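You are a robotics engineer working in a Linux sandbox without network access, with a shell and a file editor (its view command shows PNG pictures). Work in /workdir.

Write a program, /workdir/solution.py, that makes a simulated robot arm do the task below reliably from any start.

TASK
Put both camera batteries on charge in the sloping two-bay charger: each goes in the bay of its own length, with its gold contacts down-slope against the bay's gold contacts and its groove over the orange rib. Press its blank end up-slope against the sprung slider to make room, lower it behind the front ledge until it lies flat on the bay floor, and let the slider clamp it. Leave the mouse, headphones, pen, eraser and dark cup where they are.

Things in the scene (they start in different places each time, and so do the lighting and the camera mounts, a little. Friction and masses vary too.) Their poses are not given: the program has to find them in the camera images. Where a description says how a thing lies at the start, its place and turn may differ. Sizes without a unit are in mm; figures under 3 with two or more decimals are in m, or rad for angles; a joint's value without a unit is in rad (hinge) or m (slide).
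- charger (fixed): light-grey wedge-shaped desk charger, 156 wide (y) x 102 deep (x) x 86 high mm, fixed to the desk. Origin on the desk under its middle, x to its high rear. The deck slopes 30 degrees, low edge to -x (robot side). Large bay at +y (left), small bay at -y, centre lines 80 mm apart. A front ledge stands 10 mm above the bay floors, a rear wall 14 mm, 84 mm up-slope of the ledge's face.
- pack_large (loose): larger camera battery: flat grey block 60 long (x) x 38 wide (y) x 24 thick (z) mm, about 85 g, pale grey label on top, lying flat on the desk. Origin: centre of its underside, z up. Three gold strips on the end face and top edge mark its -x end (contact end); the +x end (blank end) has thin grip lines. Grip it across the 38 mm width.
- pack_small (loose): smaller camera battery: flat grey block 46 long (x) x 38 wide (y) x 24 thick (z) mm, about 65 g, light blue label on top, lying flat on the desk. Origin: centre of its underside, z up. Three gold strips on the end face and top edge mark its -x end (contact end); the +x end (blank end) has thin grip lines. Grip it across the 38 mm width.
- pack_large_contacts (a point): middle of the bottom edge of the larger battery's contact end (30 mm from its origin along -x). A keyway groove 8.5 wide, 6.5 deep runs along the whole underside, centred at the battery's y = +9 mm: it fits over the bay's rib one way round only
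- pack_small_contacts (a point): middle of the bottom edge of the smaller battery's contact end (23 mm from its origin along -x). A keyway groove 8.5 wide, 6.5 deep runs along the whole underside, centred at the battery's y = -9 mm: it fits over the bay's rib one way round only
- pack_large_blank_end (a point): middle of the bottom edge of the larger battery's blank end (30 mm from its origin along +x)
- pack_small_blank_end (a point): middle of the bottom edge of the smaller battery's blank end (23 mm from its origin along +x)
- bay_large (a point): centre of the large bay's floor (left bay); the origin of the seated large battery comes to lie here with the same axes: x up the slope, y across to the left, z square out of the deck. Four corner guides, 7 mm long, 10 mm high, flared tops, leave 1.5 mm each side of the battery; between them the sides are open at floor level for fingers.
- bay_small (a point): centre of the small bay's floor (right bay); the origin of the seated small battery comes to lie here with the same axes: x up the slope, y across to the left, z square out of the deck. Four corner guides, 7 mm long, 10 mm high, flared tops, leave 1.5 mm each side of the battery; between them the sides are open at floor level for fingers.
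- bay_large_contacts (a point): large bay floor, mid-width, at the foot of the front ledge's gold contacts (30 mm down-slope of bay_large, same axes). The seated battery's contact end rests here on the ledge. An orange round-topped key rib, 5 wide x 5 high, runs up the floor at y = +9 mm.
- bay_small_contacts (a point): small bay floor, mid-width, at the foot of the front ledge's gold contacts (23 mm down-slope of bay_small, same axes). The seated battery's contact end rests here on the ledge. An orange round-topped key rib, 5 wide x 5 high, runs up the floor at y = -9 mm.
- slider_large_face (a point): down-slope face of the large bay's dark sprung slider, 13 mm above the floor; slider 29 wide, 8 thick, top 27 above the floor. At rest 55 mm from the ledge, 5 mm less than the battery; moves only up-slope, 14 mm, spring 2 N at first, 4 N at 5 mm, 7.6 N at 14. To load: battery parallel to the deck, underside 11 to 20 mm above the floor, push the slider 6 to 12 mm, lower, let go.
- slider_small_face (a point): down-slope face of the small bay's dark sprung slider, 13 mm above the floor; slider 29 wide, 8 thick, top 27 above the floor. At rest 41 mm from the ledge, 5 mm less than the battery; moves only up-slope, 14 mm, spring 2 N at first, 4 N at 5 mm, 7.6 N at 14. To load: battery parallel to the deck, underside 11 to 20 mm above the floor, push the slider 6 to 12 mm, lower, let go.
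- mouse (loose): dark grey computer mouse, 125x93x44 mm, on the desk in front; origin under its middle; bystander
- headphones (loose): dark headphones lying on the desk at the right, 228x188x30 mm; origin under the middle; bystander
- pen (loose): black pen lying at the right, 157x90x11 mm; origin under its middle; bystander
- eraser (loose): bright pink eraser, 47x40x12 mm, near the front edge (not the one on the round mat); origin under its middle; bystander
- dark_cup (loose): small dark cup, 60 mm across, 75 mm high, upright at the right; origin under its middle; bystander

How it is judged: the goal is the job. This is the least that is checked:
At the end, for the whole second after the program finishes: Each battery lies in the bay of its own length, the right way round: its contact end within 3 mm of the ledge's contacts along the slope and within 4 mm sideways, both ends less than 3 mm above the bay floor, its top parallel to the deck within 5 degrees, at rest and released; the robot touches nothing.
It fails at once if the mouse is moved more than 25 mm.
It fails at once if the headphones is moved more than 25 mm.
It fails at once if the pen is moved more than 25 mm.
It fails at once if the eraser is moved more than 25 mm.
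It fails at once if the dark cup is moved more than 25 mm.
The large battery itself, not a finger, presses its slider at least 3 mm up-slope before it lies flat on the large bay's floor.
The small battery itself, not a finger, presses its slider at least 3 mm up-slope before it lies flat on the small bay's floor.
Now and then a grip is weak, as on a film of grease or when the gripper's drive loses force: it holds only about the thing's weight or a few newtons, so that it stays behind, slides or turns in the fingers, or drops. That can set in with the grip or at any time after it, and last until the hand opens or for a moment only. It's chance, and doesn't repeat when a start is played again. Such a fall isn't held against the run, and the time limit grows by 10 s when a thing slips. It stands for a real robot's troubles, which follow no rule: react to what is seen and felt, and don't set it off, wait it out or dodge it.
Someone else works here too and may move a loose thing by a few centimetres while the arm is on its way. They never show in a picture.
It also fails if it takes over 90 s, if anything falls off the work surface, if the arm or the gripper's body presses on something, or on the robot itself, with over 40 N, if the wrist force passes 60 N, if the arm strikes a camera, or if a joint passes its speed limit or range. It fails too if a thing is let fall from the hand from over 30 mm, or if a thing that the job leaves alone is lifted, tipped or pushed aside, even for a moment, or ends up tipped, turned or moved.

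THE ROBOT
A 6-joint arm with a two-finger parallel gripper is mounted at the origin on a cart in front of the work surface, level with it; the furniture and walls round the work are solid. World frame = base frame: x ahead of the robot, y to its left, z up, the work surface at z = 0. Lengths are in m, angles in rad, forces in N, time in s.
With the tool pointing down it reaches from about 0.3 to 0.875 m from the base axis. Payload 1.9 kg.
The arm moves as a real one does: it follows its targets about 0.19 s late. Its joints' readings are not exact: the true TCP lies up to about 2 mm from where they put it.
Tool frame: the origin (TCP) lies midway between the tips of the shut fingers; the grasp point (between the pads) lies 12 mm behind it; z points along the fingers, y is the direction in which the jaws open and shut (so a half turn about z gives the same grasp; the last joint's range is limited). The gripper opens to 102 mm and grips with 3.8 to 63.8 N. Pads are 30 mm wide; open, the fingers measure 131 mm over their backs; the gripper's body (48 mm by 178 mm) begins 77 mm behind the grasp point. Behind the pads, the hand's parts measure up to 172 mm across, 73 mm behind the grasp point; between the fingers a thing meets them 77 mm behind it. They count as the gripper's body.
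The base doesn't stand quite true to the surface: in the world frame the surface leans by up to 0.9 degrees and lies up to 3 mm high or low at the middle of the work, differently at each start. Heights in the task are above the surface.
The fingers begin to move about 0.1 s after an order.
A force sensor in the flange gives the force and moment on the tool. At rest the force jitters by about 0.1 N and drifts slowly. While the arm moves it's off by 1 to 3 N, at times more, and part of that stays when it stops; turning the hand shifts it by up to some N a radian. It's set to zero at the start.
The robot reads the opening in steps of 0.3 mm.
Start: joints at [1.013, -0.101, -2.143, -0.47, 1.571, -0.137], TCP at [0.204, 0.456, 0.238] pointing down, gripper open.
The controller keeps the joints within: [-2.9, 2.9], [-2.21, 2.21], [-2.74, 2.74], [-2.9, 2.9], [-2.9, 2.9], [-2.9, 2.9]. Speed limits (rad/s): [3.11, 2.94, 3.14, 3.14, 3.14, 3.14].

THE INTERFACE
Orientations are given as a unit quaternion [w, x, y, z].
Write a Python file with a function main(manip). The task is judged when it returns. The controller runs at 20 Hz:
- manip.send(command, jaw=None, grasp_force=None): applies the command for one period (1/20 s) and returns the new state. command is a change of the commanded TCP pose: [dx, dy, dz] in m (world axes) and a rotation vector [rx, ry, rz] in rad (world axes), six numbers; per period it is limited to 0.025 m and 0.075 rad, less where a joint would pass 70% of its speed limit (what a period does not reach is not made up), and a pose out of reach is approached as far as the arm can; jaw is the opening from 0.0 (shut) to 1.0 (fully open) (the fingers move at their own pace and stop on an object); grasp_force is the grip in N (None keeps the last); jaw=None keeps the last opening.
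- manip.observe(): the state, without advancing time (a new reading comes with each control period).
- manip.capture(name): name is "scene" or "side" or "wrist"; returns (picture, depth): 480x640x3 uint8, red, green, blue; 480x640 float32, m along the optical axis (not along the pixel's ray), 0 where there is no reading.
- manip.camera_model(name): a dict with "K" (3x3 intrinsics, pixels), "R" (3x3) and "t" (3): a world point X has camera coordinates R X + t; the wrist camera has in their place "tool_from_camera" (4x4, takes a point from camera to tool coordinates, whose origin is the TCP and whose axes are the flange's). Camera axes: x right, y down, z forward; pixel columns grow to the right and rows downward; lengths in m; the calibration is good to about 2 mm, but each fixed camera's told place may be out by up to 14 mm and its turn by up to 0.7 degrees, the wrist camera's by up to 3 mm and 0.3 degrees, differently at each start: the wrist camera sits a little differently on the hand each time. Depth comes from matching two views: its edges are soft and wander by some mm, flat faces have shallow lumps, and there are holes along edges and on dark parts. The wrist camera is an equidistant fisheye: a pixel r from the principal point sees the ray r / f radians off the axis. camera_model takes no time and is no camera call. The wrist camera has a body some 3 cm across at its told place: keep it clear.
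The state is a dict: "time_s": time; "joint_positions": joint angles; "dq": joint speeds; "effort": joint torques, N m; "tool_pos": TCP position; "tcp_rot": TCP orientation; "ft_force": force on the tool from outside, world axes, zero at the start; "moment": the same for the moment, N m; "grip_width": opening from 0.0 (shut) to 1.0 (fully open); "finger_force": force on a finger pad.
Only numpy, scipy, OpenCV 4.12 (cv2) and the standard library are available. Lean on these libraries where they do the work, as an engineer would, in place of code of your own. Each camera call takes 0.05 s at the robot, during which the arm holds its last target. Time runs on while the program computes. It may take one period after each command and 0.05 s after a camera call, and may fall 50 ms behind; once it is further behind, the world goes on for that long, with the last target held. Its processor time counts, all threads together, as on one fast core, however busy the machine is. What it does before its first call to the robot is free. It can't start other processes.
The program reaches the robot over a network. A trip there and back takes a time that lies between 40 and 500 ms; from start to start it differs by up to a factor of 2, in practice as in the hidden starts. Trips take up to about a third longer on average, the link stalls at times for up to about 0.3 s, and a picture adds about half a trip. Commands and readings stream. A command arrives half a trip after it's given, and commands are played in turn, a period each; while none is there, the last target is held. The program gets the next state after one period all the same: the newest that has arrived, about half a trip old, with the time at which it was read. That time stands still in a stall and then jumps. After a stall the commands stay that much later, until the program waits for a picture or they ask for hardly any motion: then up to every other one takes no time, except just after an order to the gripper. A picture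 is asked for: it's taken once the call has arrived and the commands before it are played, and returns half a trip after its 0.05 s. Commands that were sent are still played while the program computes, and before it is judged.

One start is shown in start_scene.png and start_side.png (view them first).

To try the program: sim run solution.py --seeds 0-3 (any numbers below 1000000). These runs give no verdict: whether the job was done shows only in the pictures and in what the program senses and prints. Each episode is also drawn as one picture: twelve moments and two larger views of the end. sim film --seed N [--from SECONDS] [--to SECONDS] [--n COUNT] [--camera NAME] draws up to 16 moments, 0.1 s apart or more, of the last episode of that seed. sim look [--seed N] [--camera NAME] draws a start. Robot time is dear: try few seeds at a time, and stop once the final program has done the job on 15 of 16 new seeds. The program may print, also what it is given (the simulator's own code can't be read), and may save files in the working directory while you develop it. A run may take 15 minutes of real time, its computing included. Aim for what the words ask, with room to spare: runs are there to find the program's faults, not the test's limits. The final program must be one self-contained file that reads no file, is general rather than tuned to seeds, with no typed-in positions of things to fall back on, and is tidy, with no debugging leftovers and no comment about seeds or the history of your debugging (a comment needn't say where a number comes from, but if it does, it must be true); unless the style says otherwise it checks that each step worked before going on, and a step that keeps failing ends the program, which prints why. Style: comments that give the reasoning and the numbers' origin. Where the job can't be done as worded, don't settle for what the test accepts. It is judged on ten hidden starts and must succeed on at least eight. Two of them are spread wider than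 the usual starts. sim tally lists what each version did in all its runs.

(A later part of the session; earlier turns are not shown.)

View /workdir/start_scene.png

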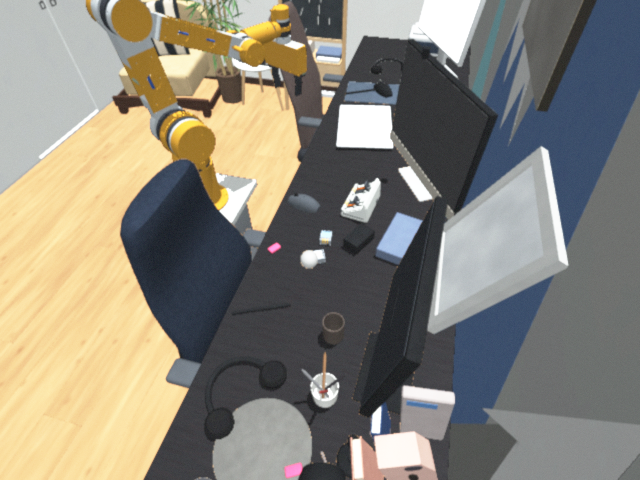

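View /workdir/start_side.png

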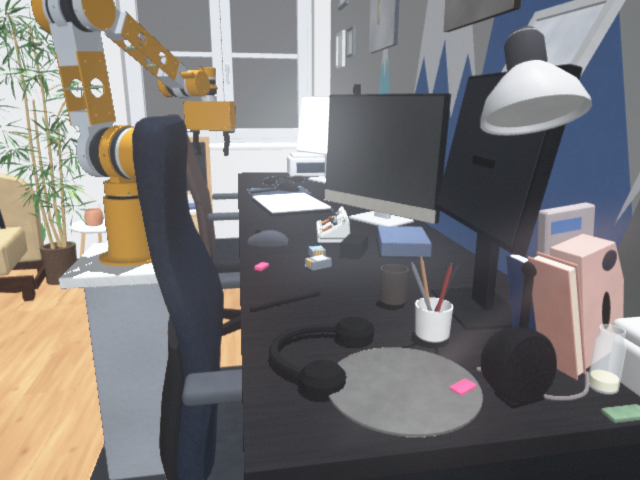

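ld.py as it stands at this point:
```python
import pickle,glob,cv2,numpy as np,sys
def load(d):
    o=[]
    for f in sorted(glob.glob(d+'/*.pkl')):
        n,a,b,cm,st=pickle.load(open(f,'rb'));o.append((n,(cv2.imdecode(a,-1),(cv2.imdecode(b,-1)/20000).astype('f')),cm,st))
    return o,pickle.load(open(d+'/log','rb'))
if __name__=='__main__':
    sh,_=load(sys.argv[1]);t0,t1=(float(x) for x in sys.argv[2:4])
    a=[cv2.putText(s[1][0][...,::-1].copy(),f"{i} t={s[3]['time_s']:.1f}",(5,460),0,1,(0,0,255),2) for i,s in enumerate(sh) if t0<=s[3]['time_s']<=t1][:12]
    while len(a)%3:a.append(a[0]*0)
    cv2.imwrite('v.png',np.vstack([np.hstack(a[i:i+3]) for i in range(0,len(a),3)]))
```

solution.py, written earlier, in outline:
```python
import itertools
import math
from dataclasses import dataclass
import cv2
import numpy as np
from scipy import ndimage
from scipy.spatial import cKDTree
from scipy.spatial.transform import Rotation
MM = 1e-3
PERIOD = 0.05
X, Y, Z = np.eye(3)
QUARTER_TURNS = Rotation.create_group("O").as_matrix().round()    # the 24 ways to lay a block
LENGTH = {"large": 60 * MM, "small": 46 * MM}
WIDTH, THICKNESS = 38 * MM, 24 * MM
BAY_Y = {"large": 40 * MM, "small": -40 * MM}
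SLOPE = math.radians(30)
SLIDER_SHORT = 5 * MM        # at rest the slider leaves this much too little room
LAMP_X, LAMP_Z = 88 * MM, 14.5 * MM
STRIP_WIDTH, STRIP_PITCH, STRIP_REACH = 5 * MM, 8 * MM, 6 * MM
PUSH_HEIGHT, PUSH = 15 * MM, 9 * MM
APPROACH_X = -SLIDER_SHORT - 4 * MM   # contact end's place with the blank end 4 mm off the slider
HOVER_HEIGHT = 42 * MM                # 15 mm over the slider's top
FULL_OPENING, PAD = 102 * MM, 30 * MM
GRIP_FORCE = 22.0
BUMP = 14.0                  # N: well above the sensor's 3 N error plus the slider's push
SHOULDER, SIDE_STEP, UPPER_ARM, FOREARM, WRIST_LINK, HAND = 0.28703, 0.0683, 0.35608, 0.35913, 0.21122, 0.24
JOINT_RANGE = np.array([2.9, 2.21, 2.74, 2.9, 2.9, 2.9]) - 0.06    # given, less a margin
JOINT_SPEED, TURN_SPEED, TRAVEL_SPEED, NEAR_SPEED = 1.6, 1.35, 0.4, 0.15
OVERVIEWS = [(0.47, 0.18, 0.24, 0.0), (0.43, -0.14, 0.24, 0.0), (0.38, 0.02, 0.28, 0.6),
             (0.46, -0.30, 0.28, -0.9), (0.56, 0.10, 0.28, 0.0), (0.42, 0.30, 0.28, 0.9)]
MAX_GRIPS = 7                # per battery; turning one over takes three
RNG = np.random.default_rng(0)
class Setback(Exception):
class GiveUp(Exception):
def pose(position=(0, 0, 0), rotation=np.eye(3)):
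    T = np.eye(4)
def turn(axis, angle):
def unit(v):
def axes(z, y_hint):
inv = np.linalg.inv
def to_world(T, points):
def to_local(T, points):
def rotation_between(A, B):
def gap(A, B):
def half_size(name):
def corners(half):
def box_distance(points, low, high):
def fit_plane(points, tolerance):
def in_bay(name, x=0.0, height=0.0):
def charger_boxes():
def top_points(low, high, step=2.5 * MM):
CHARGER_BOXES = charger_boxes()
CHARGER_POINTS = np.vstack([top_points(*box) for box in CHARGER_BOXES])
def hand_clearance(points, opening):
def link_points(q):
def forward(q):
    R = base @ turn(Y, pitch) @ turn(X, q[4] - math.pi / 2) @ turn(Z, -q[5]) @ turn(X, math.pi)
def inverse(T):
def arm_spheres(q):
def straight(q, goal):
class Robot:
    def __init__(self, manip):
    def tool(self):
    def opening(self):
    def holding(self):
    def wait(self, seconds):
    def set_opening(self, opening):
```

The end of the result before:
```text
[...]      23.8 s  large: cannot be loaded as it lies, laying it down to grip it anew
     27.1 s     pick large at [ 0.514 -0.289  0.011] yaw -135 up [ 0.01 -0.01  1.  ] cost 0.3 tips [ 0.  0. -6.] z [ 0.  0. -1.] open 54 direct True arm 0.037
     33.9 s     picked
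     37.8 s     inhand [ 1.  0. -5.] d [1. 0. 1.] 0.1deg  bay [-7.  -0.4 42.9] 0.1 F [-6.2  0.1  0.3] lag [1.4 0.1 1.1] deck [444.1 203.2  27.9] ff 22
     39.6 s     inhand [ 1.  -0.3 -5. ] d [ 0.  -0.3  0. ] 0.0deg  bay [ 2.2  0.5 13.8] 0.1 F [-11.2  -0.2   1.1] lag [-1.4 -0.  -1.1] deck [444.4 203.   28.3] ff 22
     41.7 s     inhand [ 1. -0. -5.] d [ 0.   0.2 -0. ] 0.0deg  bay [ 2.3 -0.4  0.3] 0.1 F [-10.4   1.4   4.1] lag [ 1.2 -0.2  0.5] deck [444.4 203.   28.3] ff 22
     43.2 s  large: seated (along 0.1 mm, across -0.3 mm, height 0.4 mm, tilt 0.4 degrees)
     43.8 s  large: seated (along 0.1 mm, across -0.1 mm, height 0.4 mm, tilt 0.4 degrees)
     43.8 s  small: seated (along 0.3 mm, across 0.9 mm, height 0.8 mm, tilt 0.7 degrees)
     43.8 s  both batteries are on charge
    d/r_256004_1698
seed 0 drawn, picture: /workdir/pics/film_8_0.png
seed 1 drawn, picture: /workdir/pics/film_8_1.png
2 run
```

View /workdir/pics/film_8_1.png

```bash
cd /workdir; python3 ld.py d/r_255848_1697 9 34; python3 -c "
from ld import *
from solution import *
np.set_printoptions(precision=1,suppress=True,linewidth=200)
sh,log=load('d/r_255848_1697')
R=turn(Z,-.233)@turn(Y,-SLOPE);p=None
for c,k,s in log:
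  if 26.4<s['time_s']<31.6:
    if p is None: p=np.zeros(3);p0=s['tool_pos'];f0=s['ft_force']
    p=p+c[:3]
    print(round(s['time_s'],2),p@R*1e3,(s['tool_pos']-p0)@R*1e3,np.abs(s['dq']).max().round(3),round(s['grip_width']*102,1),(s['ft_force']-f0)@R)
"
```

View /workdir/v.png

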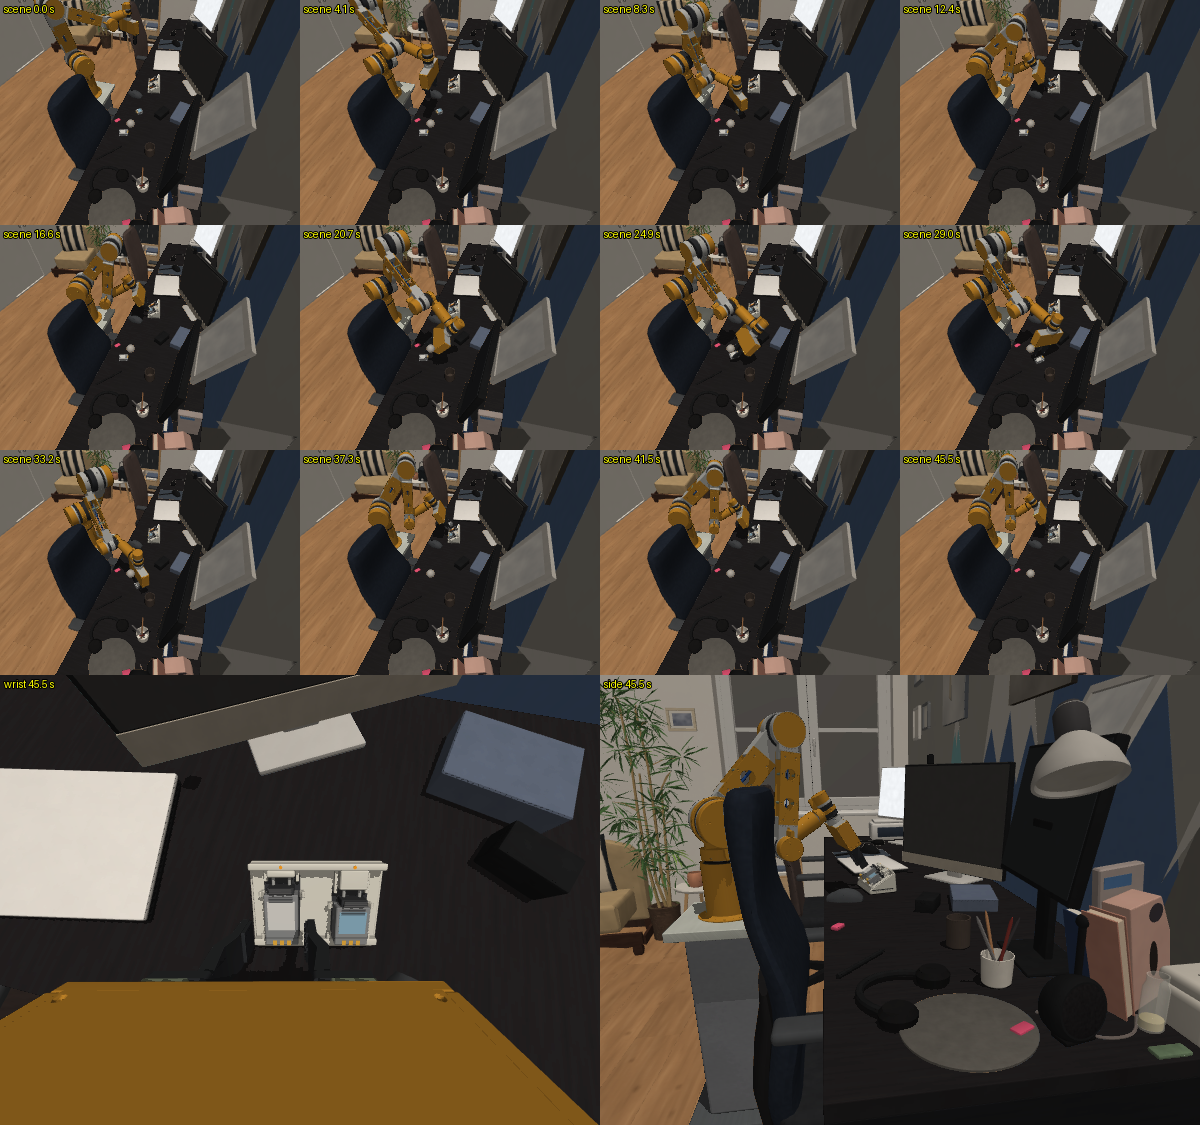

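```text
26.55 [ 0.1  0.1 -0.8] [0. 0. 0.] 0.017 37.8 [0. 0. 0.]
26.6 [ 0.2  0.2 -2.4] [0.1 0.2 0.1] 0.01 37.8 [-0.1 -0.   0.5]
26.65 [ 0.3  0.5 -4.7] [-0.1  0.2  0. ] 0.01 37.8 [0.1 0.1 0.3]
26.7 [ 0.5  0.8 -7.9] [-0.3  0.3 -0.1] 0.014 37.8 [-0.1  0.4  0.3]
26.75 [  0.6   1.1 -11.9] [-0.3  0.4 -0.4] 0.034 37.8 [ 0.1 -0.   0.3]
26.8 [  0.8   1.5 -15.9] [-0.2  0.6 -0.9] 0.071 37.8 [ 0.  -0.3  0.6]
26.85 [  0.9   1.8 -19.6] [-0.2  0.9 -1.9] 0.124 37.8 [-0.5 -0.   1.2]
26.9 [  1.    2.  -22.4] [-0.1  1.4 -3.6] 0.182 37.8 [-0.2 -0.1  1. ]
26.92 [  1.1   2.2 -24.5] [-0.1  1.6 -4.4] 0.205 37.8 [0.  0.5 0.8]
26.92 [  1.1   2.3 -25.8] [-0.1  1.6 -4.4] 0.205 37.8 [0.  0.5 0.8]
26.92 [  1.1   2.3 -26.3] [-0.1  1.6 -4.4] 0.205 37.8 [0.  0.5 0.8]
26.92 [  1.4   2.3 -26.3] [-0.1  1.6 -4.4] 0.205 37.8 [0.  0.5 0.8]
27.16 [  2.    2.3 -26.3] [ -1.6   1.7 -21.3] 0.174 37.8 [0.2 0.1 0.1]
27.2 [  2.9   2.3 -26.3] [ -1.9   1.6 -22.9] 0.1 37.8 [-0.2  0.1  0.4]
27.25 [  4.1   2.3 -26.3] [ -1.7   1.6 -23.6] 0.048 37.8 [ 0.1  0.3 -0.2]
27.3 [  5.6   2.3 -26.4] [ -0.9   1.9 -23.6] 0.063 37.8 [ 0.2  0.4 -0.1]
27.35 [  7.1   2.3 -26.4] [  0.1   2.4 -23.8] 0.062 37.8 [0.2 0.4 0.3]
27.4 [  8.6   2.3 -26.4] [  0.6   2.7 -24.5] 0.071 37.8 [0.5 0.4 0.6]
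27.44 [ 10.1   2.3 -26.3] [  0.6   2.7 -25.3] 0.065 37.8 [0.1 0.6 0.8]
27.5 [ 11.5   2.2 -26.3] [  0.4   2.6 -26.3] 0.04 37.8 [0.2 0.9 0.6]
27.54 [ 12.6   2.2 -26.3] [  0.4   2.6 -26.7] 0.022 37.8 [0.1 0.5 0.3]
27.6 [ 13.4   2.2 -26.3] [  1.3   2.7 -26.8] 0.031 37.8 [0.1 0.5 0.9]
27.65 [ 13.9   2.2 -26.3] [  2.2   2.7 -26.9] 0.059 37.8 [-0.1  0.4  0.6]
27.69 [ 14.1   2.2 -26.3] [  3.    2.7 -27.2] 0.074 37.8 [-0.3  0.5  0. ]
27.75 [ 14.1   2.2 -26.3] [  4.1   2.7 -27.4] 0.095 37.8 [-2.4  0.2  0.7]
27.8 [ 14.1   2.2 -26.3] [  5.1   2.6 -27.5] 0.085 37.8 [-2.9  0.9  0.8]
27.85 [ 14.1   2.2 -26.3] [  6.5   2.6 -27.4] 0.086 37.8 [-3.9  0.7  0.6]
27.9 [ 14.1   2.2 -26.3] [  7.9   2.6 -27.4] 0.073 37.8 [-3.9  0.5  0. ]
27.95 [ 14.1   2.2 -26.3] [  9.2   2.5 -27.3] 0.066 37.8 [-4.2  0.3  0.2]
27.99 [ 14.1   2.2 -26.3] [ 10.1   2.5 -27.3] 0.05 37.8 [-4.9  0.7 -0.1]
28.05 [ 14.1   2.2 -26.3] [ 11.1   2.5 -27.3] 0.035 37.8 [-5.1  0.7  0.3]
28.33 [ 14.2   2.1 -26.5] [ 12.4   2.5 -27.3] 0.003 37.8 [-5.7  0.4  0. ]
28.38 [ 14.2   1.8 -26.8] [ 12.5   2.5 -27.3] 0.002 37.8 [-5.8  0.1  0.1]
28.42 [ 14.3   1.5 -27.2] [ 12.5   2.5 -27.3] 0.002 37.8 [-6.   0.4  0.5]
28.42 [ 14.4   1.1 -27.9] [ 12.5   2.5 -27.3] 0.002 37.8 [-6.   0.4  0.5]
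28.42 [ 14.5   0.7 -28.8] [ 12.5   2.5 -27.3] 0.002 37.8 [-6.   0.4  0.5]
28.42 [ 14.5   0.5 -29.7] [ 12.5   2.5 -27.3] 0.002 37.8 [-6.   0.4  0.5]
28.42 [ 14.6   0.4 -30.6] [ 12.5   2.5 -27.3] 0.002 37.8 [-6.   0.4  0.5]
28.68 [ 14.6   0.4 -31.6] [ 13.1   2.4 -27.3] 0.003 37.8 [-6.2  1.2 -0.2]
28.73 [ 14.6   0.4 -32.6] [ 13.2   2.4 -27.3] 0.002 37.8 [-6.   1.4  0.2]
28.78 [ 14.6   0.4 -33.6] [ 13.3   2.4 -27.3] 0.003 37.8 [-6.   1.5  0.2]
28.83 [ 14.6   0.4 -34.6] [ 13.3   2.4 -27.3] 0.005 37.8 [-6.   1.7 -0.1]
28.88 [ 14.6   0.4 -35.6] [ 13.5   2.4 -27.3] 0.012 37.8 [-6.   1.5  0.7]
28.93 [ 14.6   0.5 -36.6] [ 13.7   2.2 -27.5] 0.015 37.8 [-6.1  1.4  1.1]
28.98 [ 14.6   0.5 -37.6] [ 13.9   1.9 -27.9] 0.029 37.8 [-6.   1.2  1.2]
29.03 [ 14.5   0.5 -38.6] [ 13.8   1.6 -28.7] 0.042 37.8 [-6.1  1.   1.4]
29.08 [ 14.5   0.5 -39.4] [ 13.7   1.3 -29.6] 0.056 37.8 [-5.9  0.9  1.5]
29.13 [ 14.5   0.5 -40. ] [ 13.5   1.  -30.7] 0.063 37.8 [-5.7  0.5  1.3]
29.18 [ 14.5   0.5 -40.4] [ 13.5   0.9 -31.7] 0.068 37.8 [-6.2  0.5  1.3]
29.23 [ 14.5   0.5 -40.6] [ 13.5   0.8 -32.7] 0.071 37.8 [-5.9  0.4  0.9]
29.28 [ 14.5   0.5 -40.6] [ 13.4   0.7 -33.7] 0.073 37.8 [-6.1  0.2  0.9]
29.33 [ 14.4   0.5 -40.7] [ 13.5   0.7 -34.7] 0.071 37.8 [-5.6  0.5  1.6]
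29.38 [ 14.2   0.5 -40.8] [ 13.4   0.6 -35.7] 0.073 37.8 [-5.8  0.3  1. ]
29.43 [ 13.9   0.5 -40.9] [ 13.4   0.6 -36.6] 0.074 37.8 [-5.8  0.7  1.4]
29.48 [ 13.6   0.5 -41. ] [ 13.4   0.6 -37.6] 0.069 37.8 [-5.7  0.8  0.9]
29.53 [ 13.1   0.5 -41.2] [ 13.4   0.6 -38.7] 0.064 37.8 [-6.5  1.1  1. ]
29.57 [ 12.7   0.5 -41.4] [ 13.4   0.5 -39.4] 0.059 37.8 [-6.3  0.6  1.3]
29.63 [ 12.2   0.5 -41.6] [ 13.3   0.4 -40.3] 0.043 37.8 [-6.2  0.5  0.9]
29.69 [ 11.9   0.5 -41.7] [ 13.2   0.4 -40.9] 0.028 37.8 [-5.8  0.5  0.8]
29.73 [ 11.7   0.5 -41.8] [ 13.2   0.4 -41.1] 0.02 37.8 [-5.6  0.7  1.2]
29.78 [ 11.5   0.5 -41.9] [ 13.2   0.5 -41.3] 0.016 37.8 [-5.9  0.7  1.2]
29.83 [ 11.5   0.5 -41.9] [ 13.1   0.5 -41.4] 0.019 37.8 [-6.   0.7  1. ]
29.87 [ 11.5   0.5 -41.9] [ 13.1   0.5 -41.5] 0.022 37.8 [-5.7  0.7  1.3]
29.93 [ 11.5   0.5 -41.9] [ 13.    0.5 -41.7] 0.027 37.8 [-5.6  0.9  1.3]
29.98 [ 11.5   0.5 -41.9] [ 12.9   0.5 -41.8] 0.03 37.8 [-5.1  1.2  1.1]
30.03 [ 11.5   0.5 -41.9] [ 12.8   0.4 -42. ] 0.028 37.8 [-5.6  0.7  1.3]
30.07 [ 11.5   0.5 -41.9] [ 12.7   0.4 -42.2] 0.025 37.8 [-5.4  0.6  1.1]
30.13 [ 11.5   0.5 -41.9] [ 12.5   0.4 -42.4] 0.022 37.8 [-5.6  0.6  1.2]
30.15 [ 11.5   0.5 -41.9] [ 12.5   0.4 -42.5] 0.018 37.8 [-5.3  0.5  1.4]
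30.57 [ 11.5   0.5 -41.9] [ 12.4   0.4 -42.5] 0.004 37.8 [-5.2  0.9  3. ]
30.62 [ 11.5   0.5 -41.9] [ 12.4   0.4 -42.5] 0.003 37.8 [-5.1  0.9  3.1]
30.68 [ 11.5   0.5 -41.9] [ 12.4   0.4 -42.5] 0.003 37.8 [-5.   1.1  2.9]
30.73 [ 11.5   0.5 -41.9] [ 12.4   0.4 -42.5] 0.002 37.8 [-4.8  1.   2.9]
30.77 [ 11.5   0.5 -41.9] [ 13.    0.2 -42.4] 0.049 41.3 [0.7 0.8 1.3]
30.82 [ 11.5   0.5 -41.9] [ 13.3   0.2 -42.2] 0.004 47.0 [0.9 0.4 1.1]
30.88 [ 11.5   0.5 -41.9] [ 13.3   0.2 -42.2] 0.004 48.9 [0.9 0.4 1. ]
30.93 [ 11.5   0.5 -40.4] [ 13.1   0.4 -42.2] 0.008 49.7 [0.8 0.4 1.1]
30.98 [ 11.5   0.5 -37.4] [ 12.9   0.5 -42.3] 0.007 50.0 [0.6 0.1 1.4]
31.02 [ 11.4   0.5 -32.9] [ 12.4   0.6 -42.4] 0.01 50.0 [0.8 0.4 0.7]
31.07 [ 11.4   0.4 -26.9] [ 12.    0.6 -42.4] 0.014 50.0 [0.7 0.1 1.1]
31.12 [ 11.2   0.3 -19.4] [ 11.4   0.6 -42.3] 0.03 50.0 [1.  0.3 0.9]
31.18 [ 11.    0.2 -12.4] [ 10.6   0.5 -41.7] 0.094 50.0 [0.8 0.9 0.3]
31.23 [10.8  0.  -7. ] [  9.7   0.2 -40. ] 0.196 50.0 [ 1.1  0.7 -0.2]
31.27 [10.6 -0.1 -3.1] [  9.1   0.2 -37.4] 0.293 50.0 [ 0.4  0.8 -1. ]
31.32 [10.5 -0.2 -0.6] [  9.    0.2 -31.8] 0.417 50.0 [ 0.5  0.3 -0.1]
31.38 [10.5 -0.2  0.3] [  9.4   0.3 -25.7] 0.472 50.0 [-0.   0.3 -0.2]
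31.41 [10.5 -0.2  0.3] [  9.8   0.5 -21.2] 0.48 50.0 [0.6 0.4 0.8]
31.48 [10.5 -0.2  0.3] [ 10.8   0.9 -12.7] 0.423 50.0 [0.7 0.6 1.3]
31.52 [10.5 -0.2  0.3] [11.4  1.1 -7.5] 0.334 50.0 [0.5 0.5 1. ]
31.58 [10.5 -0.2  0.3] [11.8  1.3 -3.1] 0.206 50.0 [0.2 0.4 1.2]
```

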